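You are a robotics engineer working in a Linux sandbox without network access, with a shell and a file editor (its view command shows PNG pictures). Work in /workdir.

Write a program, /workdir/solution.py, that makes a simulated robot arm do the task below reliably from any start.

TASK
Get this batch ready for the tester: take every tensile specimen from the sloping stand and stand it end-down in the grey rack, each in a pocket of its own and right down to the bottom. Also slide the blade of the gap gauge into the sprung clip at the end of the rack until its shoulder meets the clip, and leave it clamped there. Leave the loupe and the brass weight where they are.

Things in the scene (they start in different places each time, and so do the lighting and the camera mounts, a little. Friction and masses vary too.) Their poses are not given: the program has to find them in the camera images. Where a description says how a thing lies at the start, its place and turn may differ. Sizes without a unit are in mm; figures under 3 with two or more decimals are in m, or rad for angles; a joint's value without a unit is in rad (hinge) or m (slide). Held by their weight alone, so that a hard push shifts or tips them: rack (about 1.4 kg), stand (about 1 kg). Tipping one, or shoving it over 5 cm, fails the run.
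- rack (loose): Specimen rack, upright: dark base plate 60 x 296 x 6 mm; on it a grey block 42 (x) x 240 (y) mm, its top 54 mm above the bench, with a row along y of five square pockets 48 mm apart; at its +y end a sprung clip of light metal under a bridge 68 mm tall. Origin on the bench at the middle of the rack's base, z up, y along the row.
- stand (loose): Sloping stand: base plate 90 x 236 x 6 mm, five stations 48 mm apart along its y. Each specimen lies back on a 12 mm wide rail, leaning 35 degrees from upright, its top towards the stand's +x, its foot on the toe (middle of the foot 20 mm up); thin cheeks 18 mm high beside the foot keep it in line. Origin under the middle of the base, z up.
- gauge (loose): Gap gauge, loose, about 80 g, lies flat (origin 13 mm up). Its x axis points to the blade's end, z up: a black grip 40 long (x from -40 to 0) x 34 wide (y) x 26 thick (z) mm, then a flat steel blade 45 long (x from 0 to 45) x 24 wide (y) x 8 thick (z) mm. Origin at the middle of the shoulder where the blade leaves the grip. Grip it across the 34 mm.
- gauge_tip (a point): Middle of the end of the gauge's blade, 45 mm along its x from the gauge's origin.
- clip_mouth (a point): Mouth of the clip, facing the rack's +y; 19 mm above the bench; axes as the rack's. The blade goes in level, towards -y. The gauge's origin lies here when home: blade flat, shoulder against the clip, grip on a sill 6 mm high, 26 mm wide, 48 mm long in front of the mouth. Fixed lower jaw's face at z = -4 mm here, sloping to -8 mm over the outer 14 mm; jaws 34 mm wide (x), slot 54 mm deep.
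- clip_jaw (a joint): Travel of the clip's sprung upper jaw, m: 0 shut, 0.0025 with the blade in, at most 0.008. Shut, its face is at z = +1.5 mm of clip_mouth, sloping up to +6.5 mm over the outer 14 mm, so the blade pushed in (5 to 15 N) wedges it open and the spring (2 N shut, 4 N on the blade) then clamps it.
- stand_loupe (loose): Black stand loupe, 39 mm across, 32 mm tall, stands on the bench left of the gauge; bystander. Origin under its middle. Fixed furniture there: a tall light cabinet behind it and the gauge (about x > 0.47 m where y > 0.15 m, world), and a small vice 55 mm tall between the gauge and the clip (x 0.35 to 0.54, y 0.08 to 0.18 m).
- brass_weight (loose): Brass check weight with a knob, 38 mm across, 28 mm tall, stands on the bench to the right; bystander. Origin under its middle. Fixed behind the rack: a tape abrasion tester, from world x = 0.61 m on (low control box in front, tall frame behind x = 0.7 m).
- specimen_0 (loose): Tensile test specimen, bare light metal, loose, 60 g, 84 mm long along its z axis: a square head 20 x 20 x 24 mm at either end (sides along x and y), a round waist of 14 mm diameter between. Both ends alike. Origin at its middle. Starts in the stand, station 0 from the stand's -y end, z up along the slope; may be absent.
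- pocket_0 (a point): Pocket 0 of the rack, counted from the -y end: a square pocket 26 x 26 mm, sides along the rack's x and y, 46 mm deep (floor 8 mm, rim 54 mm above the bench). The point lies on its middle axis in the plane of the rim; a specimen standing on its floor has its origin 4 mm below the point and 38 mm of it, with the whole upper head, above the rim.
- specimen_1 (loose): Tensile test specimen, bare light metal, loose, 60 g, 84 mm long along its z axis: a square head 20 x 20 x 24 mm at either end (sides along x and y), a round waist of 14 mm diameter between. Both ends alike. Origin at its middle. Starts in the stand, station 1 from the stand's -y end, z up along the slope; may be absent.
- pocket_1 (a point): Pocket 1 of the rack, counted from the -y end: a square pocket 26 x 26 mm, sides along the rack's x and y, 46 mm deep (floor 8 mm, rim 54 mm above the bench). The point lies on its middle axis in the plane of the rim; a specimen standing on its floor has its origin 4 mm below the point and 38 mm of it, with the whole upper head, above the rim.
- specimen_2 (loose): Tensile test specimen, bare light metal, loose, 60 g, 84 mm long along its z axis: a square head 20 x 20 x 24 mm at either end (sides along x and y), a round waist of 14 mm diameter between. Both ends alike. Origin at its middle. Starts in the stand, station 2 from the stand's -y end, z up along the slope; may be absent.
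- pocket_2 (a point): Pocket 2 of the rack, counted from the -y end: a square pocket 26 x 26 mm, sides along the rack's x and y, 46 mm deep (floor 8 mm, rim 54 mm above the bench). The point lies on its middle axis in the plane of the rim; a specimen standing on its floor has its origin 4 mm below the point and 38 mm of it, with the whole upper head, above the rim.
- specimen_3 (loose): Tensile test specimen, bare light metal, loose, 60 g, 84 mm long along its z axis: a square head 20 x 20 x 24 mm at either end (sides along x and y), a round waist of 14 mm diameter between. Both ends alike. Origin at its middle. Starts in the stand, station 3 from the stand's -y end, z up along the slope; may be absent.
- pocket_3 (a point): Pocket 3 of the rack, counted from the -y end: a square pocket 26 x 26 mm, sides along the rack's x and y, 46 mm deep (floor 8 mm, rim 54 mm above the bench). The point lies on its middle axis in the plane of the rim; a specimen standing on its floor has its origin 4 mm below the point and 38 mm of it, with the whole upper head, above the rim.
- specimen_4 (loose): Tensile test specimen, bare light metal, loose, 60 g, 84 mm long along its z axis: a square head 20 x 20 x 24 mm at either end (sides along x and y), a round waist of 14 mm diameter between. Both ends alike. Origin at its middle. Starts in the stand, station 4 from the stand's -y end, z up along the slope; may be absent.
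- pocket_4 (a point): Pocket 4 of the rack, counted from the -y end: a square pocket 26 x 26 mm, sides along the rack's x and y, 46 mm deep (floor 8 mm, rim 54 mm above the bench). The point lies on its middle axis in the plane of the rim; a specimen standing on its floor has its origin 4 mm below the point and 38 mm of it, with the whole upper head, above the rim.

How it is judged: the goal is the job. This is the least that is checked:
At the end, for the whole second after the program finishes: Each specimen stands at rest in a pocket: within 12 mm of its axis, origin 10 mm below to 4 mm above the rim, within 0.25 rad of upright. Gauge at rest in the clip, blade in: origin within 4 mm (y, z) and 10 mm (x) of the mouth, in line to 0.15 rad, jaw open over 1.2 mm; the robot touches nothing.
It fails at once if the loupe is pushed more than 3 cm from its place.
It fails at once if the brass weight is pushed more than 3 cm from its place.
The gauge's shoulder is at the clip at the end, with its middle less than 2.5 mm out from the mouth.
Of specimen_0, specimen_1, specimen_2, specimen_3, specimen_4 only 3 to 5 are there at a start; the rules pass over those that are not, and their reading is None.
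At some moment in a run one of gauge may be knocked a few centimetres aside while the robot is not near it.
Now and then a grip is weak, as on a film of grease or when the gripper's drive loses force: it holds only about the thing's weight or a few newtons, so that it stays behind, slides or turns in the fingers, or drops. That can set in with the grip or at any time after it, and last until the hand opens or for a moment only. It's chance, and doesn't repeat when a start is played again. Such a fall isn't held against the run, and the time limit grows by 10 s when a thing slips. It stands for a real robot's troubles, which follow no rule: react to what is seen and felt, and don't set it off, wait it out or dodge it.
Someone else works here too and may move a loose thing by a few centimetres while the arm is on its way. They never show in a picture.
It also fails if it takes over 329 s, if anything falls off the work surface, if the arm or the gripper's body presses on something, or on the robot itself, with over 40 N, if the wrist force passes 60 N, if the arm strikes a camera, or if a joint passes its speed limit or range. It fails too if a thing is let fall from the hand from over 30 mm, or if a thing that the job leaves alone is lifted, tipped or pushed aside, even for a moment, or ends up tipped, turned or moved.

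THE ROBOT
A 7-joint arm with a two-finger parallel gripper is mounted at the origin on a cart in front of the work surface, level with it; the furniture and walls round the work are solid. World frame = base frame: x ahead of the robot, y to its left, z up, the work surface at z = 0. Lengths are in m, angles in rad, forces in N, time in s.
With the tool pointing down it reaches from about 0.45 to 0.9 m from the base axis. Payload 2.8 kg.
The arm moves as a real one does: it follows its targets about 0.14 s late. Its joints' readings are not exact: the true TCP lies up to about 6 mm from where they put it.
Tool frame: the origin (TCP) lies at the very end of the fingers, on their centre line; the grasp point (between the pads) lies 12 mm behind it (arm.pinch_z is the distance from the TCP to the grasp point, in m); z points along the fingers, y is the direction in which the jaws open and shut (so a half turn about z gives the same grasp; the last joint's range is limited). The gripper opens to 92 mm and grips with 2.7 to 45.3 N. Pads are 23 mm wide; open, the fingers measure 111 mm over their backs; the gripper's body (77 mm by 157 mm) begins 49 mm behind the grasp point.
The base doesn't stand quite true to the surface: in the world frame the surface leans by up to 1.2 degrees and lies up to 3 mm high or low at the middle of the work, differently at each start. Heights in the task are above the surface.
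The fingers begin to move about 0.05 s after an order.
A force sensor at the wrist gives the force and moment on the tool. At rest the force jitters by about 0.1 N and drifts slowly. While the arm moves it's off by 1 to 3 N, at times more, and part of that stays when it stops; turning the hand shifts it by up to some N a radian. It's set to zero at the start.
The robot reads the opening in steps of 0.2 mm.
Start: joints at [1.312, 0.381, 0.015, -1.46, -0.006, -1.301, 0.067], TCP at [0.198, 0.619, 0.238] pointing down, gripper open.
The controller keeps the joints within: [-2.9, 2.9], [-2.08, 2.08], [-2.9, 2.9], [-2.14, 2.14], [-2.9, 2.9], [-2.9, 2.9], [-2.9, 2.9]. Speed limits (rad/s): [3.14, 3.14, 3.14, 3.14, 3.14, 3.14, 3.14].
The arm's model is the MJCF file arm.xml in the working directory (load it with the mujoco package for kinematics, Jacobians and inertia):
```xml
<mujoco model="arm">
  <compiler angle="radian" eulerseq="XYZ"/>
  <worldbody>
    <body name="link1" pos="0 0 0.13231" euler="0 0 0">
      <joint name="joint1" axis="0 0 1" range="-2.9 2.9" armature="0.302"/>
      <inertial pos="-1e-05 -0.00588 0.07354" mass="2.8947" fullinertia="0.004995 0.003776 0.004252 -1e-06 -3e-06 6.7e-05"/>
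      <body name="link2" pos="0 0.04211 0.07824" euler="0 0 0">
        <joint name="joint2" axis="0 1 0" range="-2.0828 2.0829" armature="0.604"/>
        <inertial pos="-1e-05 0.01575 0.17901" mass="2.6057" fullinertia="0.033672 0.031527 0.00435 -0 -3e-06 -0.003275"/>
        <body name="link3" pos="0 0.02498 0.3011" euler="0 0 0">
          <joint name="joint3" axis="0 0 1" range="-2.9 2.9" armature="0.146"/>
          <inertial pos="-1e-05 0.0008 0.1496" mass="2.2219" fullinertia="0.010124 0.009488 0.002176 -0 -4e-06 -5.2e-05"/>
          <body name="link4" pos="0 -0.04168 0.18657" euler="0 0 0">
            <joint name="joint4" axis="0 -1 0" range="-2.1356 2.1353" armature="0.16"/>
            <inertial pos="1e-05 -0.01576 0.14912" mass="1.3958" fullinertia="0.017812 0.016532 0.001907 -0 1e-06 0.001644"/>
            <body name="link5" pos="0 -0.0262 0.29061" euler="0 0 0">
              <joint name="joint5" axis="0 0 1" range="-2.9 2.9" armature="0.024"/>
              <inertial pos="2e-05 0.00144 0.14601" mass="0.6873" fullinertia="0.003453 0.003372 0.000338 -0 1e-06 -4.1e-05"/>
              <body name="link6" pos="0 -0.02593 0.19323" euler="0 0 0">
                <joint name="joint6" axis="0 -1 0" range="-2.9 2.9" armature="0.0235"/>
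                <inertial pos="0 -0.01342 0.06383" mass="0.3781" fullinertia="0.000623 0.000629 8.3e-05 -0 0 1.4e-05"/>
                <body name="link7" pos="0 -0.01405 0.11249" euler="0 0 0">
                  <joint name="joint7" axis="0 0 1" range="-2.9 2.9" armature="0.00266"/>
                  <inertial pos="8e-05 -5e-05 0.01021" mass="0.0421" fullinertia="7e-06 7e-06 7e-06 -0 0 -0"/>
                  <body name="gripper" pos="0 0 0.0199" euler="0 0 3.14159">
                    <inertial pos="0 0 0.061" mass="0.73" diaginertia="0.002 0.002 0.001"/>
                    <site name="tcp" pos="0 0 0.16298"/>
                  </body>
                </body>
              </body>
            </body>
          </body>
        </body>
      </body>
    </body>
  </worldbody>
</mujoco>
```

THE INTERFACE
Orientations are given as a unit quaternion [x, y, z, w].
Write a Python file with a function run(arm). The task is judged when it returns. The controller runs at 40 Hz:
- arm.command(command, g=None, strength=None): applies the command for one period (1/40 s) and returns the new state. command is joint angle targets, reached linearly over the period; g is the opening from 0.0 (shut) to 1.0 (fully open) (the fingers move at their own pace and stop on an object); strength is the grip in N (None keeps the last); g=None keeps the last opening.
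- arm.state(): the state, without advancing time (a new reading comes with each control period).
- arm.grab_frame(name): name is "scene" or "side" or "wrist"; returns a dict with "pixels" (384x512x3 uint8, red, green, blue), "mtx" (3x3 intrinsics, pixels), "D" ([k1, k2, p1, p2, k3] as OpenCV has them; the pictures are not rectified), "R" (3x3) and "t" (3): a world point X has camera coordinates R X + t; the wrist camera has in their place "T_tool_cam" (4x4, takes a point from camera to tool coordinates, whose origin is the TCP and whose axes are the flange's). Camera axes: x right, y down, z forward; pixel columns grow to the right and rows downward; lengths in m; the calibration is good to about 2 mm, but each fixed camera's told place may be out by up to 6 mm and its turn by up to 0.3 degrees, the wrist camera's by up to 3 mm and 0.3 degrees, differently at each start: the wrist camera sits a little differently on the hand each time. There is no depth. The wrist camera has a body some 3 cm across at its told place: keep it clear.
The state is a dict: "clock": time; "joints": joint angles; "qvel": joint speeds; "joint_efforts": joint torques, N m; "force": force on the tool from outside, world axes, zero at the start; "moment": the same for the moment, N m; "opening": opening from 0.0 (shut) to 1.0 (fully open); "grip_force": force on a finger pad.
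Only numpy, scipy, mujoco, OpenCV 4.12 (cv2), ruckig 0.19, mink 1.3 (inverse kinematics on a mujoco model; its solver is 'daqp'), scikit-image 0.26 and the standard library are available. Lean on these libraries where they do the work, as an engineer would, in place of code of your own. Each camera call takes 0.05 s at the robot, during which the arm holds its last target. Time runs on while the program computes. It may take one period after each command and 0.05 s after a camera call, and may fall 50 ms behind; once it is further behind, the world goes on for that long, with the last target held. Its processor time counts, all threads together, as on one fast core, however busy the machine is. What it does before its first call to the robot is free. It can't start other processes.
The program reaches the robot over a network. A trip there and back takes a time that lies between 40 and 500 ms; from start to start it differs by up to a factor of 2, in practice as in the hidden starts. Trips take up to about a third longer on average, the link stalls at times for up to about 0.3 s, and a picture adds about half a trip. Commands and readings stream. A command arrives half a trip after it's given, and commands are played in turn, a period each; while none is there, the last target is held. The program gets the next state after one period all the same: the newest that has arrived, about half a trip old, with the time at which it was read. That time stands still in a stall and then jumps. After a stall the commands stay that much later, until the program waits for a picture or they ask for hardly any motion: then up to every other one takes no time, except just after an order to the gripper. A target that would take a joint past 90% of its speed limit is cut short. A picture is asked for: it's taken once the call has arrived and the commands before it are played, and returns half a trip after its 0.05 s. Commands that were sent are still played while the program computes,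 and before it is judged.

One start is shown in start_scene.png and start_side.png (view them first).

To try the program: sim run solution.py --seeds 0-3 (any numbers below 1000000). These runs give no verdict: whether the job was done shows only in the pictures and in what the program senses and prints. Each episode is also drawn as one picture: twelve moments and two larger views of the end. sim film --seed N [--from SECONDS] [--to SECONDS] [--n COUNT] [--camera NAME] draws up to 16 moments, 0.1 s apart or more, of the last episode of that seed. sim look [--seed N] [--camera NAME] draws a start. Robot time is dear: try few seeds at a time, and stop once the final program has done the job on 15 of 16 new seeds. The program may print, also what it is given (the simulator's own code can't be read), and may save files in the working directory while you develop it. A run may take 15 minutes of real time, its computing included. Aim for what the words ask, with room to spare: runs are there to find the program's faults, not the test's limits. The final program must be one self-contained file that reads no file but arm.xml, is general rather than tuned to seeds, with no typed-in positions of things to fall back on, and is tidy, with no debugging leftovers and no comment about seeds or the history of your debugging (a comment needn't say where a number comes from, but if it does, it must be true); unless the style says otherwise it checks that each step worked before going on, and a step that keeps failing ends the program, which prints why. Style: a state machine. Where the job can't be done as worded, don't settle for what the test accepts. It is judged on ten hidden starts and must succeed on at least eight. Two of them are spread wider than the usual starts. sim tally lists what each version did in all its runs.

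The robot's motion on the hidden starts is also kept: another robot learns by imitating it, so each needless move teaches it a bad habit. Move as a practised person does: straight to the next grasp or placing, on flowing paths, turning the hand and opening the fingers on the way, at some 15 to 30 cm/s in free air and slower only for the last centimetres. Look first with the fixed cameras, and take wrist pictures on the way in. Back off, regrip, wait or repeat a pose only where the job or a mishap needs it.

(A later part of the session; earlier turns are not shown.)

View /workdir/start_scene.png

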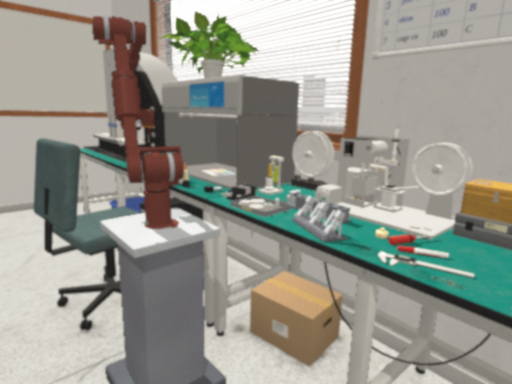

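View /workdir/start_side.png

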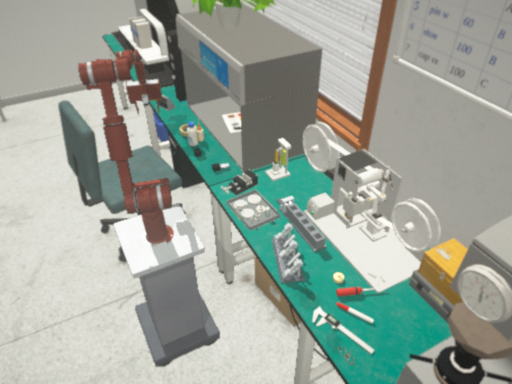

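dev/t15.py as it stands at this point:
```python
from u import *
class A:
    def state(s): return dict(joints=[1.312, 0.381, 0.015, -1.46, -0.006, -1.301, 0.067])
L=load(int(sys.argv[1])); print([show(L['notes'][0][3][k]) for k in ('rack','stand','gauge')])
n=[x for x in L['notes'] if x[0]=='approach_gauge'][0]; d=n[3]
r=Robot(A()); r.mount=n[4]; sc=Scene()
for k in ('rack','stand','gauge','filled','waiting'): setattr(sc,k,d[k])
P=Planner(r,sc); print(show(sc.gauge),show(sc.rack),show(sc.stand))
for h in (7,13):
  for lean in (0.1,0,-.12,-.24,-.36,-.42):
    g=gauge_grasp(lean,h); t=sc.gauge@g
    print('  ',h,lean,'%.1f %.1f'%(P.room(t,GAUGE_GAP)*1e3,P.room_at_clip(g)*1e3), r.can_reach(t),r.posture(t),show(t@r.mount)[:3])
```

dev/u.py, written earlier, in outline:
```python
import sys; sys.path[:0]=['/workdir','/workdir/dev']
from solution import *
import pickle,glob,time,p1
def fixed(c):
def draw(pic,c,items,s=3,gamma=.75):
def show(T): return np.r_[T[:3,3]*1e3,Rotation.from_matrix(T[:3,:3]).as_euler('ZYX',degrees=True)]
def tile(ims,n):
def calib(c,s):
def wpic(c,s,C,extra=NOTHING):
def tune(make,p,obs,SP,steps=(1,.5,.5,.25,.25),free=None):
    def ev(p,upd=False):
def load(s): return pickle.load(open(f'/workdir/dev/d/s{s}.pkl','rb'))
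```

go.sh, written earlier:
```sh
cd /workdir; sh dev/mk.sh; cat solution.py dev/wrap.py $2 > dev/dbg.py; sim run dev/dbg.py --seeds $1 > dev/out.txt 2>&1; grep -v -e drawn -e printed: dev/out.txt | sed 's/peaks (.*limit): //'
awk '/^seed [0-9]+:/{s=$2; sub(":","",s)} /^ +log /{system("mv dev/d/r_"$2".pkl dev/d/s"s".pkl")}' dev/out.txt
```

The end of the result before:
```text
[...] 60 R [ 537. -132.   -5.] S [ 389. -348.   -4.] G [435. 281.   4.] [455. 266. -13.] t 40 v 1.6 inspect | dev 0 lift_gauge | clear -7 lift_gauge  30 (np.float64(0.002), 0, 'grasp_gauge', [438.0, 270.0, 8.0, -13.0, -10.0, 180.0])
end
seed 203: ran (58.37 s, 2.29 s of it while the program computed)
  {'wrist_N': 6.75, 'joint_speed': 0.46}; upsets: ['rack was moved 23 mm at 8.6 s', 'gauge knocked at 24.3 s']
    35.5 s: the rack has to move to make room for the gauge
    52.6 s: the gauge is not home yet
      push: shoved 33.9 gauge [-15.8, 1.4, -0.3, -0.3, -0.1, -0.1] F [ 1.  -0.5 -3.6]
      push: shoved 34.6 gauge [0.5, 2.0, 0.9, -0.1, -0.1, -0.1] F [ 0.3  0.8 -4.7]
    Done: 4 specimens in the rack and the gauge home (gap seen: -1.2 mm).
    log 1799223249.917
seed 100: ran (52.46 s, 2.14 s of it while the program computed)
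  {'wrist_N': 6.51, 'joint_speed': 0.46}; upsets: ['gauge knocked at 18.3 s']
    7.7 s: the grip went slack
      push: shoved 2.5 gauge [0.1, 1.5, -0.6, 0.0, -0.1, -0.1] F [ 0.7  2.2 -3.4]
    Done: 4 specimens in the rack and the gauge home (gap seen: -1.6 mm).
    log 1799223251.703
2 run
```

```bash
cd /workdir && sim film --seed 203 --from 36 --to 58 --n 16 --camera wrist; md5sum solution.py; sim run solution.py --seeds 300-303 2>&1 | sed 's/peaks (.*limit): //'
```

```text
picture: /workdir/pics/part_4_203.png
8499a6d755ea20f506579b4753530c93  solution.py
seed 300: ran (71.7 s, 3.08 s of it while the program computed)
  {'wrist_N': 34.95, 'joint_speed': 0.57}; upsets: ['rack was moved 15 mm at 4.4 s']
  printed:
    40.6 s: the rack has to move to make room for the gauge
    55.6 s: the gauge met something on its way to the clip
    59.3 s: the gauge met something on its way to the clip
    62.9 s: the gauge met something on its way to the clip
    66.6 s: the gauge met something on its way to the clip
    Stopped: the gauge met something on its way to the clip, 5 times.
seed 301: ran (45.07 s, 1.71 s of it while the program computed)
  {'wrist_N': 5.44, 'joint_speed': 0.45}; upsets: ['rack was moved 23 mm at 4.0 s']
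  printed:
    Done: 3 specimens in the rack and the gauge home (gap seen: -1.5 mm).
seed 302: ran (58.44 s, 2.5 s of it while the program computed)
  {'wrist_N': 7.42, 'joint_speed': 0.46}; upsets: ['rack was moved 35 mm at 4.0 s']
  printed:
    22.6 s: the grip went slack
    Done: 5 specimens in the rack and the gauge home (gap seen: -1.3 mm).
seed 303: ran (53.48 s, 2.18 s of it while the program computed)
  {'wrist_N': 7.01, 'joint_speed': 0.46}
  printed:
    Done: 4 specimens in the rack and the gauge home (gap seen: -1.2 mm).
seed 300 drawn, picture: /workdir/pics/film_78_300.png
seed 301 drawn, picture: /workdir/pics/film_78_301.png
seed 302 drawn, picture: /workdir/pics/film_78_302.png
seed 303 drawn, picture: /workdir/pics/film_78_303.png
4 run
```

View /workdir/pics/part_4_203.png

```bash
cd /workdir && sh dev/go.sh 300; python dev/t15.py 300 | head -9; python - <<'E'
import sys; sys.path.insert(0,'dev')
from u import *
L=load(300)
for n in L['notes']:
    d=n[3]
    if n[1]>35: print(n[0],'%.1f'%n[1],show(d['held']), 'rack',show(d['rack']),d['shoved'])
print(len(L['frames']))
E
```

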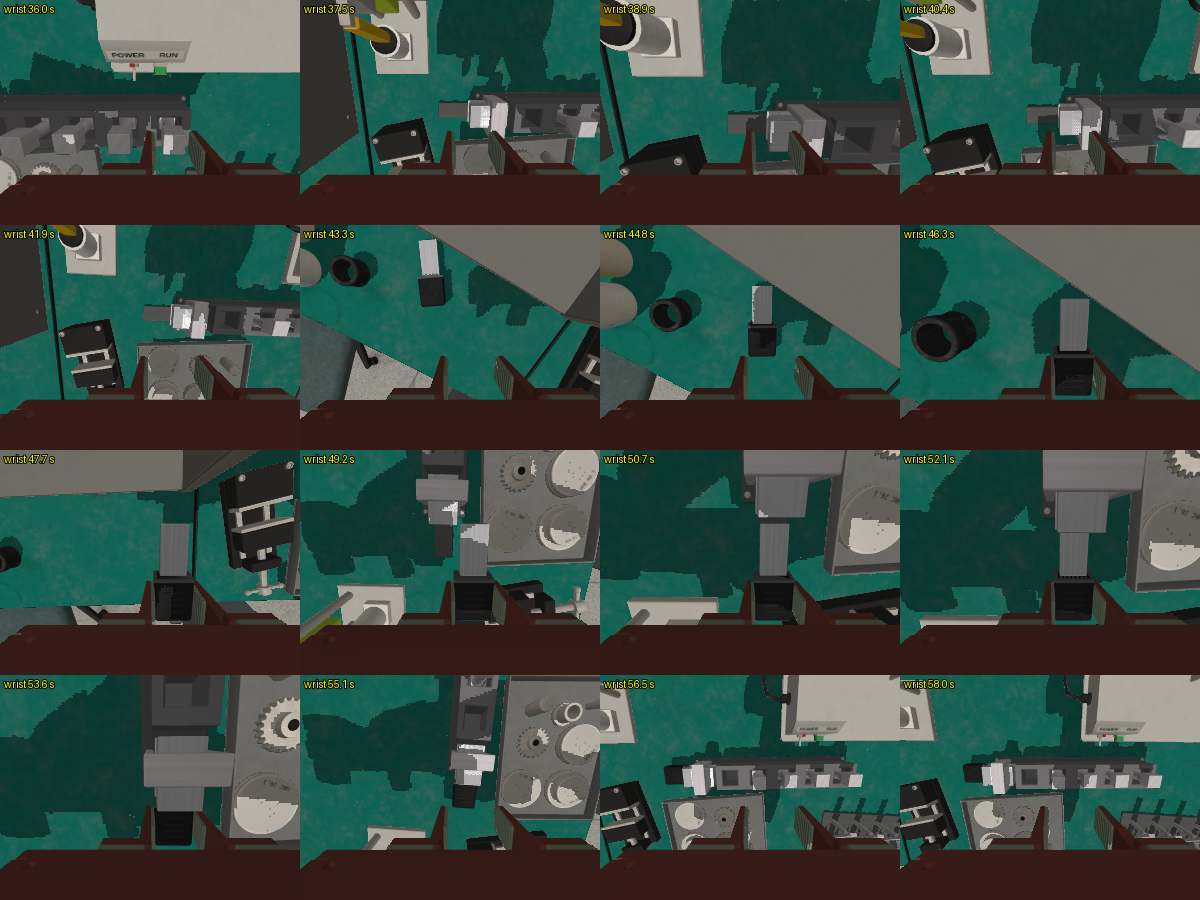

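```text
seed 300: ran (80.65 s, 11.07 s of it while the program computed)
  {'wrist_N': 38.66, 'joint_speed': 0.57}; upsets: ['rack was moved 15 mm at 4.4 s']
    22.2 s: the grip went slack
    41.6 s: the rack has to move to make room for the gauge
    58.5 s: the gauge is not home yet
      push: shoved 29.5 gauge [-19.5, 6.2, -0.4, -0.2, 0.1, -0.5] F [-5.7  1.6 -2.6]
      push: shoved 34.0 gauge [0.2, 6.9, 0.7, -0.1, -0.1, -0.1] F [-6.3  1.8 -8.9]
    62.9 s: the final look shows work left
    62.9 s: there is no room to grasp the gauge and put it in the clip
    64.6 s: there is no room to grasp the gauge and put it in the clip
    66.7 s: the gauge is not seen lying flat
    69.4 s: the gauge is not seen lying flat
    72.0 s: the gauge is not seen lying flat
    74.6 s: the gauge is not seen lying flat
    Stopped: the gauge is not seen lying flat, 5 times.
    log 1799223472.127
1 run
[array([ 543.53, -349.56,    0.  ,    2.19,    0.  ,    0.  ]), array([ 409.08, -286.19,    0.  ,   -5.38,    0.  ,   -0.  ]), array([377.74, 269.73,  13.  , -13.36,  -0.  ,   0.  ])]
[377.74 269.73  13.   -13.36  -0.     0.  ] [ 526.04 -360.28    2.04    2.13   -0.53   -0.8 ] [ 405.84 -289.24    0.67   -5.72   -0.47   -0.22]
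   7 0.1 18.0 1.7 True [ 0.85  0.36 -0.17 -2.08  0.2  -0.78  0.77] [442.15 276.43 144.38]
   7 0 19.1 -inf True [ 1.15  0.41 -0.46 -2.08  0.28 -0.71  0.74] [429.68 279.4  151.86]
   7 -0.12 20.5 -inf True [ 1.49  0.55 -0.8  -2.08  0.48 -0.65  0.64] [413.84 283.16 159.08]
   7 -0.24 22.0 1.0 True [ 1.75  0.81 -1.11 -2.08  0.86 -0.68  0.39] [397.28 287.09 164.31]
   7 -0.36 -inf 1.7 False [ 1.89  1.37 -1.47 -2.08  1.44 -1.02  0.04] [380.22 291.14 167.46]
   7 -0.42 -inf 1.7 False [ 1.86  1.89 -1.76 -2.08  1.81 -1.46 -0.11] [371.59 293.19 168.25]
   13 0.1 18.0 -inf True [ 0.83  0.35 -0.16 -2.08  0.19 -0.79  0.78] [442.15 276.43 150.38]
grasp_specimen 36.1 [   0.    0.   18.    0.    0. -180.] rack [ 525.81 -360.2     2.4     2.15   -0.51   -0.86] 0.0
lift_specimen 37.7 [   0.    0.   18.    0.    0. -180.] rack [ 525.81 -360.2     2.4     2.15   -0.51   -0.86] 0.0
aim_specimen 39.2 [ -0.13  -0.16  18.46  -0.     0.17 179.98] rack [ 526.04 -360.28    2.04    2.13   -0.53   -0.8 ] 0.0
insert_specimen 39.6 [ -0.13  -0.16  18.46  -0.     0.17 179.98] rack [ 526.04 -360.28    2.04    2.13   -0.53   -0.8 ] 0.0
choose_work 41.6 [ -0.13  -0.16  18.46  -0.     0.17 179.98] rack [ 526.04 -360.28    2.04    2.13   -0.53   -0.8 ] 0.0
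approach_gauge 41.6 [ -0.13  -0.16  18.46  -0.     0.17 179.98] rack [ 526.04 -360.28    2.04    2.13   -0.53   -0.8 ] 0.0
shift_rack 41.6 [ -0.13  -0.16  18.46  -0.     0.17 179.98] rack [ 526.15 -367.43    3.24    1.57   -0.61   -0.75] 7.2572784210818595
approach_gauge 46.9 [ -0.13  -0.16  18.46  -0.     0.17 179.98] rack [ 526.15 -367.43    3.24    1.57   -0.61   -0.75] 7.2572784210818595
grasp_gauge 50.1 [  19.18    0.      2.18    0.     -3.44 -180.  ] rack [ 526.15 -367.43    3.24    1.57   -0.61   -0.75] 7.2572784210818595
lift_gauge 52.1 [  19.18    0.      2.18    0.     -3.44 -180.  ] rack [ 526.15 -367.43    3.24    1.57   -0.61   -0.75] 7.2572784210818595
aim_gauge 54.6 [ 17.92  -0.02   2.45  -0.13  -2.97 179.99] rack [ 531.03 -362.69    3.25    1.87   -0.58   -0.58] 7.2572784210818595
enter_clip 55.2 [ 17.92  -0.02   2.45  -0.13  -2.97 179.99] rack [ 531.03 -362.69    3.25    1.87   -0.58   -0.58] 7.2572784210818595
push_home 56.9 [ 17.92  -0.02   2.45  -0.13  -2.97 179.99] rack [ 531.03 -362.69    3.25    1.87   -0.58   -0.58] 7.2572784210818595
check_push 57.9 [  17.8    -0.      2.45   -0.12   -2.96 -180.  ] rack [ 522.91 -383.08    3.34    2.09   -0.61   -0.49] 29.48923892131915
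finish_push 58.5 [  17.8    -0.      2.45   -0.12   -2.96 -180.  ] rack [ 522.91 -383.08    3.34    2.09   -0.61   -0.49] 29.48923892131915
check_push 59.2 [  17.76    0.07    2.44   -0.14   -2.96 -179.97] rack [ 524.94 -386.98    3.31    2.     -0.65   -0.47] 34.002991480563466
choose_work 60.1 [  17.76    0.07    2.44   -0.14   -2.96 -179.97] rack [ 524.94 -386.98    3.31    2.     -0.65   -0.47] 34.002991480563466
inspect 60.1 [  17.76    0.07    2.44   -0.14   -2.96 -179.97] rack [ 523.72 -387.12    2.12    2.14   -0.45   -0.43] 34.002991480563466
choose_work 62.9 [  17.76    0.07    2.44   -0.14   -2.96 -179.97] rack [ 523.72 -387.12    2.12    2.14   -0.45   -0.43] 34.002991480563466
approach_gauge 62.9 [  17.76    0.07    2.44   -0.14   -2.96 -179.97] rack [ 523.72 -387.12    2.12    2.14   -0.45   -0.43] 34.002991480563466
seek_gauge 62.9 [  17.76    0.07    2.44   -0.14   -2.96 -179.97] rack [ 523.72 -387.12    2.12    2.14   -0.45   -0.43] 34.002991480563466
approach_gauge 64.6 [  17.76    0.07    2.44   -0.14   -2.96 -179.97] rack [ 523.72 -387.12    2.12    2.14   -0.45   -0.43] 34.002991480563466
seek_gauge 64.6 [  17.76    0.07    2.44   -0.14   -2.96 -179.97] rack [ 523.72 -387.12    2.12    2.14   -0.45   -0.43] 34.002991480563466
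seek_gauge 66.7 [  17.76    0.07    2.44   -0.14   -2.96 -179.97] rack [ 523.72 -387.12    2.12    2.14   -0.45   -0.43] 34.002991480563466
seek_gauge 69.4 [  17.76    0.07    2.44   -0.14   -2.96 -179.97] rack [ 523.72 -387.12    2.12    2.14   -0.45   -0.43] 34.002991480563466
seek_gauge 72.0 [  17.76    0.07    2.44   -0.14   -2.96 -179.97] rack [ 523.72 -387.12    2.12    2.14   -0.45   -0.43] 34.002991480563466
seek_gauge 74.6 [  17.76    0.07    2.44   -0.14   -2.96 -179.97] rack [ 523.72 -387.12    2.12    2.14   -0.45   -0.43] 34.002991480563466
23
```

```bash
cd /workdir && cat dev/e_job.py
```

```bash
cd /workdir && cat dev/d_robot.py; cat dev/kin.py; cat dev/t15.py
```

```bash
cd /workdir && cat dev/a_geom.py dev/b_models.py; sim tally
```

```text
# ---------------------------------------------------------------- what is where

# Spreads for Picture.refine.
FLAT = np.array([0.01, 0.01, 1e-4, 1e-3, 1e-3, 0.1])
ON_BENCH = np.array([0.02, 0.02, 0.005, 0.01, 0.01, 0.1])
LEVEL_KNOWN = np.array([0.02, 0.02, 0.0015, 0.004, 0.004, 0.1])
IN_STATION = np.array([0.0005, 0.0015, 0.0005, 0.02, 0.005, 0.02])
IN_POCKET = np.array([0.002, 0.002, 0.001, 0.01, 0.01, 0.05])
IN_HAND = np.array([0.0015, 0.0003, 0.0015, 0.004, 0.02, 0.004])
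ANYHOW = np.array([0.02, 0.02, 0.02, 0.15, 0.15, 0.15])

BENCH_X = (0.32, 0.70)      # the strip of bench in front of the tall furniture


def square(half, step=4 * MM):
    return grid((-half, half), (-half, half), step=step)


def strip(half_length, step):
    """Offsets that cover the bench's strip, from its middle."""
    half_width = np.ptp(BENCH_X) / 2
    return grid((-half_width, half_width), (-half_length, half_length), step=step)


def fallen(y, heights_and_pitches, turns):
    """Ways a thing can come to rest at the middle of the bench's strip."""
    return [pose((np.mean(BENCH_X), y, z * MM), yaw, np.radians(pitch))
            for z, pitch in heights_and_pitches for yaw in np.arange(turns) * 2 * np.pi / turns]


class Scene:
    """The things' poses as last seen, and where the specimens are."""

    def __init__(self):
        self.rack = self.stand = self.gauge = None
        self.measured = set()           # "rack" and "stand", once the wrist camera has fitted them
        self.waiting = set(range(5))    # stations not known to be empty
        self.confirmed = set()          # those of them in which a specimen has been seen
        self.filled = set()             # pockets
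        self.strays = 0                 # specimens that are in no station, no pocket and not in the hand

    def shape(self, name):
        if name == "rack":
            return RACK + union(SPECIMEN.at(POCKETS[i]).plain() for i in self.filled)
        if name == "stand":
            return STAND + union(SPECIMEN.at(STATIONS[i]) for i in self.waiting)
        return GAUGE

    def placed(self, *names):
        return union(self.shape(name).plain().at(getattr(self, name)) for name in names)

    def survey(self, picture, *names):
        """Find things anywhere on their side of the bench in a fixed camera's picture."""
        for name in names:
            if name == "gauge":
                poses, offsets = fallen(0.3, [(13, 0)], 24), strip(0.25, 6 * MM)
            else:
                poses = turned(pose((np.mean(BENCH_X), -0.22, 0)), np.arange(-5, 6) * 0.1)
                offsets = strip(0.35, 6 * MM)
            _, guess = picture.search(self.shape(name), poses, offsets, count=150)[0]
            fit = picture.refine(self.shape(name), guess, FLAT, reaches=(2, 2, 2))
            if not fit.good(0.4, 40):
                return False
            setattr(self, name, fit.pose)
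            self.measured.discard(name)
        return True

    def track(self, picture, name, spread=None, support=0.5):
        """Find the rack or the stand within a few centimetres of where it was."""
        if spread is None:
            spread = LEVEL_KNOWN if name in self.measured else ON_BENCH
        poses = turned(getattr(self, name), np.arange(-3, 4) * 0.05)
        fit = picture.find(self.shape(name), poses, square(0.06), spread, keep=2)
        if fit.good(support, 300):
            setattr(self, name, fit.pose)
            self.measured.add(name)
        return fit.good(support, 300)

    def track_rack_end_on(self, picture):
        """Seen from one end, the rack's long edges fit anywhere along the row, so try several places."""
        shape = self.shape("rack")
        fits = [picture.refine(shape, self.rack @ mm(y=y), LEVEL_KNOWN * (0.25, 0.25, 2, 1, 1, 0.2))
                for y in range(-16, 17, 4)]
        fit = max(fits, key=lambda fit: picture.shown(shape, fit.pose))
        if fit.good(0.5, 200):
            self.rack = fit.pose
        return fit.good(0.5, 200)

    def check_stations(self, picture):
        """Note which stations hold a specimen; returns the poses of those in view."""
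        blockers, poses = picture.blockers, {}
        picture.blockers += STAND.at(self.stand)
        for i in range(5):
            fit = picture.refine(SPECIMEN, self.stand @ STATIONS[i], IN_STATION, reaches=(3, 2, 2))
            if fit.good(0.46 if i in self.waiting else 0.57, 110):
                if self.strays and i not in self.waiting:
                    self.strays -= 1
                self.waiting.add(i)
                self.confirmed.add(i)
                poses[i] = fit.pose
            elif fit.length >= 110:
                self.strays += i in self.confirmed
                self.clear_station(i)
        picture.blockers = blockers
        return poses

    def clear_station(self, i):
        self.waiting.discard(i)
        self.confirmed.discard(i)

    def check_pockets(self, picture):
        """Note which pockets hold a specimen that is right down, by the light top of its head.
        True if all were in view."""
        in_view = True
        for i in range(5) if self.strays else sorted(self.filled):
            middle = self.rack @ POCKETS[i]
            fits = [picture.refine(HEAD_TOP, shifted(middle, offset), IN_POCKET, middle, reaches=(3, 2, 2))
                    for offset in [(0, 0, 0), *square(2 * MM)]]
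            fit = max(fits, key=lambda fit: fit.lighter)
            oblique = unit((picture.camera - middle)[:3, 3])[2] < np.cos(0.12)  # or a lit floor looks like a head
            if fit.length < 75:
                in_view = False
            elif i in self.filled and fit.lighter < 0.52:
                self.filled.remove(i)
                self.strays += 1
            elif i not in self.filled and self.strays and oblique and fit.lighter > 0.64:
                self.filled.add(i)
                self.strays -= 1
        return in_view

    def find_fallen(self, picture, shape, poses, support, length, lighter):
        """The best fit of a shape that has fallen somewhere in view, apart from the known things."""
        known, blockers = self.placed("rack", "stand"), picture.blockers
        middles = np.array([corners.mean(0) for corners in shape.corners])
        picture.disregard(known)
        picture.blockers = NOTHING
        guesses = picture.search(shape, poses, strip(0.22, 4 * MM), keep=16, count=90)
        picture.blockers = blockers + known
        fits = [picture.refine(shape, T, ANYHOW, reaches=(4, 3, 3, 2, 2, 2)) for _, T in guesses]
        fits = [fit for fit in fits if fit.good(support, length) and fit.lighter >= lighter
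                and known.clearance(apply(fit.pose, middles)).min() > 2 * MM and -0.005 < fit.pose[2, 3] < 0.11]
        return max(fits, default=None, key=lambda fit: fit.merit * (0.2 + fit.lighter))

    def gauge_depth(self):
        """How far (mm) the gauge's shoulder is out from the clip's mouth; None if its blade is not in."""
        offset = inv(self.rack @ HOME) @ self.gauge
        out, aside, above = offset[:3, 3] / MM * (-1, 1, 1)
        in_line = abs(aside) < 6 and abs(above) < 5 and offset[0, 0] > np.cos(0.15)
        return out if in_line and out < 43 else None


# ---------------------------------------------------------------- choosing grasps

GAUGE_WIDTH, GAUGE_GAP, GAUGE_STRENGTH = 34 * MM, 45 * MM, 35.0
HEAD_WIDTH, HEAD_GAP = 20 * MM, 33 * MM
HEAD_STRENGTH, CROSSWISE_STRENGTH = 18.0, 35.0
STRAY_RUN_UP = 96       # mm
NO_ROOM = -np.inf
CLIP_VIEW = mm(-38, -22, 80)    # the gauge, from home: over the sill and aside, so the camera sees past the blade
NOSE_DOWN = 0.1                 # rad, as the blade enters


def gauge_grasp(lean, height):
    """The tool in the gauge's frame, its camera over the blade and its pads so many mm above the middle."""
    return mm(-20, 0, height, pitch=lean) @ DOWN @ inv(PADS)


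def head_grasp(lean=0.0):
    """The tool in a specimen's frame, on its upper head, this far off its axis."""
    return mm(z=30, pitch=lean) @ DOWN @ inv(PADS)


def finger_points(gap):
    one = FINGER_POINTS + (0, gap / 2, 0)
    return np.concatenate([one, one * (1, -1, 1)])


class Planner:
    """Picks among ways to grasp and place, by reach and by the room round the hand."""

    ENOUGH, LEAST = 4 * MM, -8 * MM     # the furniture's outline is generous: a little overlap is a last resort

    def __init__(self, robot, scene):
        self.robot = robot
        self.scene = scene
        self.things = scene.placed("rack", "stand")

    def room(self, tool, gap, run_up=0):
        """The least clearance at the pose and over a run-up (mm) along the fingers, or NO_ROOM."""
        room = np.inf
        for T in (tool @ mm(z=-back) for back in range(0, run_up + 1, 12)):
            hand, camera = apply(T, HAND_POINTS), apply(T, self.robot.mount[None, :3, 3])
            points = np.concatenate([hand, apply(T, finger_points(gap))])
            wrist = (T @ WRIST)[None, :3, 3]
            forearm = wrist + WRIST_ASIDE * unit(np.cross(UP, wrist))
            exact = self.things.clearance(points).min()
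            room = min(room, exact, FURNITURE.clearance(points).min(), hand[:, 2].min() - CLUTTER_HEIGHT,
                       FURNITURE.clearance(forearm)[0] - WRIST_RADIUS)
            camera_safe = FURNITURE.clearance(camera)[0] > 20 * MM and self.things.clearance(camera)[0] > 25 * MM
            if exact < MM or room < self.LEAST or not camera_safe:
                return NO_ROOM
        return room if self.robot.can_reach(tool) else NO_ROOM

    def room_at_clip(self, grasp):
        """The room all along the gauge's way into the clip, with the tool at this pose on it."""
        home, way = self.scene.rack @ HOME, [CLIP_VIEW, mm(-52, 0, 3, pitch=NOSE_DOWN), mm(-41)]
        return min(self.room(home @ grasp, GAUGE_GAP), *(self.room(home @ T @ grasp, GAUGE_WIDTH) for T in way))

    def choose(self, options):
        """From (room, option) pairs in order of preference, the first with room enough, or the roomiest."""
        best = (self.LEAST, None)
        for room, option in options:
            if room >= self.ENOUGH:
                return room, option
            best = max(best, (room, option), key=lambda pair: pair[0])
        return best

    def gauge_pickups(self):
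        """(room, the tool in the gauge's frame) for the ways to pick it up, the most upright first."""
        for height, lean in itertools.product((7, 13), (*np.arange(8) * -0.06, 0.1)):
            grasp = gauge_grasp(lean, height)
            tool = self.scene.gauge @ grasp
            room = min(self.room(tool, GAUGE_GAP), self.room(shifted(tool, 0.1 * UP), GAUGE_GAP))
            if room > NO_ROOM and slant(tool) < 0.7:
                yield room, grasp

    def gauge_grasp(self):
        """The tool's pose on the gauge, for a grasp that also has room at the clip."""
        return self.choose((min(room, self.room_at_clip(grasp)), self.scene.gauge @ grasp)
                           for room, grasp in self.gauge_pickups())[1]

    def rack_shift(self, most):
        """How many mm the rack has to slide away from the vice and the cabinet to let the gauge in, if that helps."""
        _, grasp = self.choose(self.gauge_pickups())
        if grasp is None or self.room_at_clip(grasp) > -2 * MM:
            return 0

        def option(shift):
            moved = copy.copy(self.scene)
            moved.rack = self.scene.rack @ mm(y=-shift)
            return Planner(self.robot, moved).room_at_clip(grasp), shift
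        return self.choose(map(option, range(0, int(most) + 1, 6)))[1] or 0

    def seat(self, held, pocket):
        """(room, (pocket, the specimen's pose in the rack when let go)), best in the given pocket."""
        def options():
            pockets = sorted(set(range(5)) - self.scene.filled, key=lambda i: abs(i - pocket))
            for above, i, quarter in itertools.product((0.7, 12), pockets, (0, -1, 1, 2)):
                seat = POCKETS[i] @ mm(z=above, yaw=quarter * np.pi / 2)
                tool = self.scene.rack @ seat @ inv(held)
                yield self.room(tool, HEAD_GAP), (i, seat)
        return self.choose(options())

    def stray_grasp(self, specimen):
        """(the specimen's frame to use, the tool in it) for a specimen that lies anyhow."""
        floor = min(apply(specimen, corners)[:, 2].min() for corners in SPECIMEN.corners)
        frames = turned(specimen, np.arange(4) * np.pi / 2)
        frames += [T @ pose(roll=np.pi) for T in frames]

        def options():
            leans = np.radians((0, 20, 40, 52, 60, 68, 76, 84))
            for tips, lean, frame in itertools.product((floor + 2.5 * MM, floor + 8 * MM), leans, frames):
                tool = frame @ head_grasp(lean)
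                if tool[2, 2] > -0.7 or abs(tool[2, 1]) > 0.45 or frame[2, 2] < -0.3:
                    continue
                tool = shifted(tool, max(0, tips - apply(tool, finger_points(HEAD_GAP))[:, 2].min()) * UP)
                room = self.room(tool, HEAD_GAP, STRAY_RUN_UP)
                if room > self.LEAST:
                    yield min(room, self.seat(inv(tool) @ frame, 0)[0]), (frame, inv(frame) @ tool)
        return self.choose(options())[1]


# ---------------------------------------------------------------- the job

SHOVE_LIMIT = 46.0      # mm that the rack may be moved in all
SHIFT_LIMIT = 30.0      # mm of that which may go on making room for the gauge
RIM_MET = "the specimen met the pocket's rim"
# A tilted hand judges distance along its line of sight poorly: mm further along it to aim, try by try.
PROBES = (1.5, 4.5, -2.0, 7.5, -5.0, 1.5)


def lane(tool):
    """The waypoint, if one is needed, that keeps the hand off the cabinet's side wall between here and the passage."""
    x, y = tool[:2, 3]
    return [shifted(tool, (PASSAGE[0] - x, min(0, LANE_END - y), 0))] if y > PASSAGE[1] and x > PASSAGE[0] else []


class Job:
    """A state machine: each state is a method that returns the next one, or None at the end.

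    The specimens go first, since their weight helps to hold the rack still while the blade goes in."""

    def __init__(self, arm):
        self.robot, self.scene = Robot(arm), Scene()
        self.held = None            # pose in the tool frame of the thing in the hand
        self.specimen = None        # pose of the specimen being fetched
        self.station = None         # its station; None if it is a stray
        self.grasp = None           # the tool's pose for the next grasp
        self.strength = None        # of that grasp
        self.pocket = self.seat = None
        self.last_held = None       # the tool's pose when something was last felt in the hand
        self.search_y = None        # world y at which to look for a fallen specimen
        self.stray_put_off = False  # the specimens on the stand go first
        self.gauge_fell = False     # so that it may not lie flat on the bench
        self.gauge_home = False
        self.trim = 0.0             # mm to add to the blade's height in the clip
< truncated lines 307-524 >
..., (at(56), BRISK), (at(24), 0.055), (at(0), 0.08), blocked=blocked)
        if not down:
            if dropped():
                return self.specimen_lost
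            if (inv(scene.rack @ POCKETS[self.pocket]) @ robot.tool @ self.held)[2, 3] > 30 * MM:
                self.setback(RIM_MET, len(PROBES) - 1)
                robot.move((at(self.hover), 0.1))
                return self.aim_specimen
        robot.release(HEAD_GAP)
        scene.filled.add(self.pocket)
        return self.choose_work

    def specimen_lost(self):
        """It slipped out. Just off its station it may have stayed behind; otherwise it is a stray."""
        self.setback("the specimen slipped out of the hand", 6)
        scene = self.scene
        self.search_y = self.last_held[1, 3]
        if self.station is not None and distance(self.last_held, self.grasp) < 0.07:
            scene.waiting.add(self.station)
            scene.confirmed.add(self.station)
        else:
            scene.strays += 1
        self.stray_put_off = False
        return self.choose_work

    def seek_specimen(self):
        scene = self.scene
        y = scene.stand[1, 3] if self.search_y is None else self.search_y
        picture = self.overlook(y, self.setbacks["the fallen specimen is not seen"])
        if scene.track(picture, "rack"):
            scene.check_pockets(picture)
        if scene.track(picture, "stand"):
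            scene.check_stations(picture)
        if not scene.strays:
            return self.choose_work
        poses = (fallen(y, [(10, 90), (16, 90), (64, 90)], 30) + fallen(y, [(42, 0)], 20)[:5]
                 + fallen(y, [(20, 75), (32, 57), (54, 35)], 24))
        fit = scene.find_fallen(picture, SPECIMEN, poses, support=0.55, length=110, lighter=0.5)
        if fit is None:
            self.setback("the fallen specimen is not seen")
            self.stray_put_off = True
            return self.choose_work
        self.specimen, self.station = fit.pose, None
        return self.approach_stray

    def approach_stray(self):
        choice = self.planner().stray_grasp(self.specimen)
        if choice is None:
            self.setback("there is no room to grasp the fallen specimen", 2)
            self.stray_put_off = True
            return self.choose_work
        frame, grasp = choice
        hover = frame @ grasp @ mm(z=-STRAY_RUN_UP)
        self.travel(at_height(hover, max(hover[2, 3], 0.15)), then=[(hover, BRISK)], gap=HEAD_GAP)
        picture = self.robot.look()
        self.scene.track(picture, "rack", support=0.6)
        self.scene.track(picture, "stand", support=0.6)
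        picture.blockers += self.scene.placed("rack", "stand")
        fit = picture.find(SPECIMEN, [frame], grid(*[(-0.008, 0.008)] * 3, step=2 * MM), ANYHOW * 0.4)
        if not fit.good() or fit.lighter < 0.3:
            self.setback("the fallen specimen is not seen")
            return self.choose_work
        self.specimen = fit.pose
        self.grasp = fit.pose @ grasp
        if self.planner().room(self.grasp, HEAD_GAP, STRAY_RUN_UP) == NO_ROOM:
            self.setback("the fallen specimen needs another grasp")
            return self.approach_stray
        return self.grasp_specimen

    # -- states: gauge

    def approach_gauge(self):
        scene, planner = self.scene, self.planner()
        at_clip = distance(scene.gauge, scene.rack @ HOME) < 0.1
        if not at_clip and planner.rack_shift(SHIFT_LIMIT - self.shoved):
            return self.shift_rack
        grasp = planner.gauge_grasp()
        if grasp is None:
            self.setback("there is no room to grasp the gauge and put it in the clip", 2)
            return self.seek_gauge
        self.travel(shifted(grasp, 0.1 * UP), gap=GAUGE_GAP)
        picture = self.robot.look()
        if at_clip:
            picture.blockers, hand = picture.blockers + scene.placed("gauge"), picture.blockers
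            scene.track(picture, "rack")
            picture.blockers = hand + scene.placed("rack")
        spread = ANYHOW * 0.3 if self.gauge_fell else ON_BENCH
        fit = picture.find(GAUGE, turned(scene.gauge, np.arange(-8, 9) * 0.12), square(0.07), spread, keep=2)
        if not fit.good(0.6):
            self.setback("the gauge is not where it was")
            return self.seek_gauge
        scene.gauge = fit.pose
        self.grasp = self.planner().gauge_grasp()
        return self.approach_gauge if self.grasp is None else self.grasp_gauge

    def shift_rack(self):
        """The clip is too near the furniture: slide the rack along by its bridge, with the back of a finger."""
        robot, scene, before = self.robot, self.scene, self.scene.rack
        self.setback("the rack has to move to make room for the gauge", 2)
        shift = self.planner().rack_shift(SHIFT_LIMIT - self.shoved)

        def at(y, z):
            return before @ mm(0, y, z) @ DOWN

        touch = 156     # the finger's back on the bridge's face
        self.travel(at(touch + 10, 125), gap=HEAD_GAP)
        robot.move((at(touch + 10, 54), 0.12), (at(touch - shift - 1, 54), 0.04), blocked=robot.force_guard(12))
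        robot.move((shifted(robot.target, (0, 0.005, 0.01)), SLOW), (at(touch - shift - 25, 150), BRISK))
        if not scene.track(robot.look(), "rack"):
            scene.rack = before @ mm(y=-shift)
        self.shoved += distance(before, scene.rack) / MM
        return self.approach_gauge

    def seek_gauge(self):
        scene = self.scene
        y = scene.gauge[1, 3]
        picture = self.overlook(y, self.setbacks["the gauge is not seen lying flat"])
        poses = fallen(y, [(13, 0), (22, 0), (42, 0), (66, 0)], 30)
        fit = scene.find_fallen(picture, GAUGE, poses, support=0.63, length=180, lighter=0.15)
        if fit is None:
            self.setback("the gauge is not seen lying flat")
            return self.seek_gauge
        scene.gauge, self.gauge_fell = fit.pose, True
        return self.approach_gauge

    def grasp_gauge(self):
        robot, scene, self.strength = self.robot, self.scene, GAUGE_STRENGTH
        reached = robot.move((self.grasp @ mm(z=-50), BRISK), (self.grasp @ mm(z=-14), 0.12), (self.grasp, SLOW),
                             blocked=robot.force_guard(12))
        if not (reached and robot.grip(GAUGE_WIDTH, self.strength)):
            self.setback("no firm grip on the gauge")
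            robot.release(GAUGE_GAP)
            return self.approach_gauge
        in_clip = scene.gauge_depth() is not None
        if in_clip:     # it rests on the sill, which gives its height better than the picture does
            scene.gauge = at_height(scene.gauge, (scene.rack @ HOME)[2, 3])
        self.held, self.last_held, self.rest_force = inv(self.grasp) @ scene.gauge, self.grasp, None
        return self.finish_push if in_clip else self.lift_gauge

    def lift_gauge(self):
        return self.carry_gauge([(shifted(self.grasp, 0.02 * UP), BRISK),
                                 (at_height(self.grasp, max(0.115, self.grasp[2, 3] + 0.05)), FAST)])

    def carry_gauge(self, first=None):
        hover = self.scene.rack @ HOME @ CLIP_VIEW @ inv(self.held)
        arrived = self.travel(hover, first=first, lost=self.empty_handed(GAUGE_WIDTH), blocked=self.slack_at_grasp)
        return self.regrip_gauge if not arrived and self.at_grasp() else self.aim_gauge

    def regrip_gauge(self):
        return self.lift_gauge if self.regrip(GAUGE_WIDTH, GAUGE_GAP) else self.regrip_gauge

    def aim_gauge(self):
        robot, scene = self.robot, self.scene
        dropped = self.empty_handed(GAUGE_WIDTH)
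        picture = None if dropped() else robot.look()
        if dropped():
            return self.gauge_lost
        seen = self.see_held(picture, GAUGE)
        home = scene.rack @ HOME @ inv(self.held)
        if not seen or slant(home) > 0.6 or self.planner().room_at_clip(inv(self.held)) == NO_ROOM:
            self.setback("the gauge has shifted too far in the hand")
            return self.put_gauge_back
        picture.blockers += GAUGE.at(robot.tool @ self.held)
        if not scene.track(picture, "rack", LEVEL_KNOWN * (1, 1, 3, 1, 1, 1)):
            self.find_again("rack")
            return self.carry_gauge
        return self.enter_clip

    def put_gauge_back(self):
        """Lay it down where it was picked up, as level as the hand can tilt, to grasp it afresh."""
        robot, scene = self.robot, self.scene
        level, planner = scene.gauge @ inv(self.held), self.planner()
        points = np.concatenate([apply(self.held, c) for c in GAUGE.corners] + [finger_points(GAUGE_GAP)])

        def set_down(share):
            tool = partly_turned(self.grasp, level, share, self.grasp[:3, 3])
            tool = shifted(tool, (scene.gauge[2, 3] - 11 * MM - apply(tool, points)[:, 2].min()) * UP)
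            return min(planner.room(tool, GAUGE_GAP), planner.room(shifted(tool, 0.09 * UP), GAUGE_GAP)), tool

        _, tool = planner.choose(map(set_down, np.linspace(1, 0, 11)))
        if tool is None:
            raise Abort("there is no room to lay the gauge down again")
        if not self.travel(shifted(tool, 0.09 * UP), lost=self.empty_handed(GAUGE_WIDTH)):
            return self.gauge_lost
        robot.move((shifted(tool, 0.02 * UP), BRISK), (tool, 0.04), blocked=robot.force_guard(8))
        robot.release(GAUGE_GAP)
        return self.approach_gauge

    def gauge_lost(self):
        self.setback("the gauge slipped out of the hand", 6)
        if distance(self.last_held, self.grasp) < 0.1:
            return self.approach_gauge
        self.scene.gauge = at_height(self.last_held @ self.held, self.scene.gauge[2, 3])
        return self.seek_gauge

    def enter_clip(self):
        """Nose down, the tip passes well under the sprung jaw's lip while the grip passes well over the sill."""
        robot = self.robot
        dropped, pressing = self.empty_handed(GAUGE_WIDTH), robot.force_guard(8)
        if not robot.move((self.in_clip(53, 40, NOSE_DOWN), BRISK), (self.in_clip(52, 3, NOSE_DOWN), 0.08),
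                          (self.in_clip(41, 3, NOSE_DOWN), 0.03), blocked=lambda: pressing() or dropped()):
            if dropped():
                return self.gauge_lost
            self.setback("the gauge met something on its way to the clip")
            above = (inv(self.scene.rack @ HOME) @ robot.tool @ self.held)[2, 3] / MM
            robot.move((self.in_clip(53, max(3, above), NOSE_DOWN), SLOW), (self.in_clip(53, 60, NOSE_DOWN), 0.1))
            return self.carry_gauge
        return self.push_home

    def push_home(self):
        """Wedging the jaw open takes about as much force as sliding the rack does, so a slow push would shove
        the rack along. One brisk stroke, just clear of the fixed jaw, gets past the ramp before it moves."""
        robot = self.robot
        robot.move((self.in_clip(41, 1.4), 0.012), ease=0.4)
        self.rest_force = robot.force
        end = max(-3.0, 30 - (SHOVE_LIMIT - self.shoved))
        robot.move((self.in_clip(end, 1.2), 0.45), ease=0.3)
        return self.check_push

    def check_push(self):
        robot, scene = self.robot, self.scene
        picture, before, held = robot.look(settle=0.3), scene.rack, self.held
        hand = picture.blockers
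        picture.blockers += GAUGE.at(robot.tool @ self.held)
        if not scene.track(picture, "rack", FLAT, support=0.38):
            self.setback("the clip is not seen from close by")
            robot.release(GAUGE_GAP)
            scene.gauge = robot.tool @ self.held
            return self.approach_gauge
        self.shoved += distance(before @ HOME, scene.rack @ HOME) / MM
        picture.blockers = hand + scene.placed("rack")
        slides = [robot.tool @ held @ mm(-back) for back in range(0, 42, 3)]
        fit = picture.confirm(GAUGE, robot.tool @ held, slides, square(MM, MM), IN_HAND * (1, 1, 0.1, 1, 0.1, 1))
        scene.gauge = fit.pose if fit.good(0.45) else robot.tool @ held
        self.held = inv(robot.tool) @ scene.gauge
        if self.empty_handed(GAUGE_WIDTH)() or distance(held, self.held) > 4 * MM:
            self.setback("the gauge slid in the fingers")
            robot.release(GAUGE_GAP)
            scene.gauge = at_height(scene.gauge, (scene.rack @ HOME)[2, 3])
            return self.approach_gauge
        out = -(inv(scene.rack @ HOME) @ scene.gauge)[0, 3] / MM
        no_nearer, self.last_out = out > self.last_out - 0.7, out
        if out < 1.0 or out < 2.0 and no_nearer:
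            robot.release(GAUGE_GAP)
            self.gauge_home = True
            return self.choose_work
        self.setback("the gauge is not home yet", 5)
        return self.finish_push

    def finish_push(self):
        """Past the ramp the blade slides easily; on or before it, it needs a new run-up."""
        robot, scene = self.robot, self.scene
        out = -(inv(scene.rack @ HOME) @ robot.tool @ self.held)[0, 3] / MM
        if out < 27:
            robot.move((shifted(robot.target, (scene.rack @ HOME)[:3, 0] * (out + 2) * MM), 0.07), ease=0.3)
            return self.check_push
        if self.shoved > SHOVE_LIMIT - 4:
            raise Abort("the blade does not go in, and more pushing would shove the rack too far")
        if out > 43:
            robot.move((self.in_clip(52, 3), SLOW))
            return self.carry_gauge
        if self.rest_force is not None:
            self.trim += np.clip((robot.force[2] - self.rest_force[2] + 2) / 3, -1, 1)
        return self.push_home

    # -- states: the end

    def inspect(self):
        """One look at the whole rack from above, with the hand clear of everything."""
        robot, scene = self.robot, self.scene
        in_rack = inv(scene.rack) @ scene.gauge
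        self.travel(scene.rack @ mm(-12, 15, 185) @ DOWN)
        picture = robot.look()
        if not scene.track(picture, "rack"):
            self.find_again("rack")
            return self.inspect
        if not scene.check_pockets(picture):
            self.setback("not every pocket is in view", 2)
            return self.inspect
        picture.blockers += scene.placed("rack")
        scene.gauge = scene.rack @ at_height(in_rack, HOME[2, 3])
        fit = picture.confirm(GAUGE, scene.gauge, turned(scene.gauge, (-0.08, 0, 0.08)), square(0.05, 2 * MM), FLAT)
        if fit.good():
            scene.gauge = fit.pose
        out = scene.gauge_depth() if fit.good() else None
        self.gauge_home = out is not None and out < 0.5     # from here the gap reads about 1 mm too small
        if scene.strays or not self.gauge_home:
            self.setback("the final look shows work left", 3)
            self.search_y = scene.rack[1, 3]
            return self.choose_work
        print(f"Done: {len(scene.filled)} specimens in the rack and the gauge home (gap seen: {out:.1f} mm).")
        return None


def run(arm):
    try:
        Job(arm).run()
    except Abort as reason:
        print(f"Stopped: {reason}.")
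```

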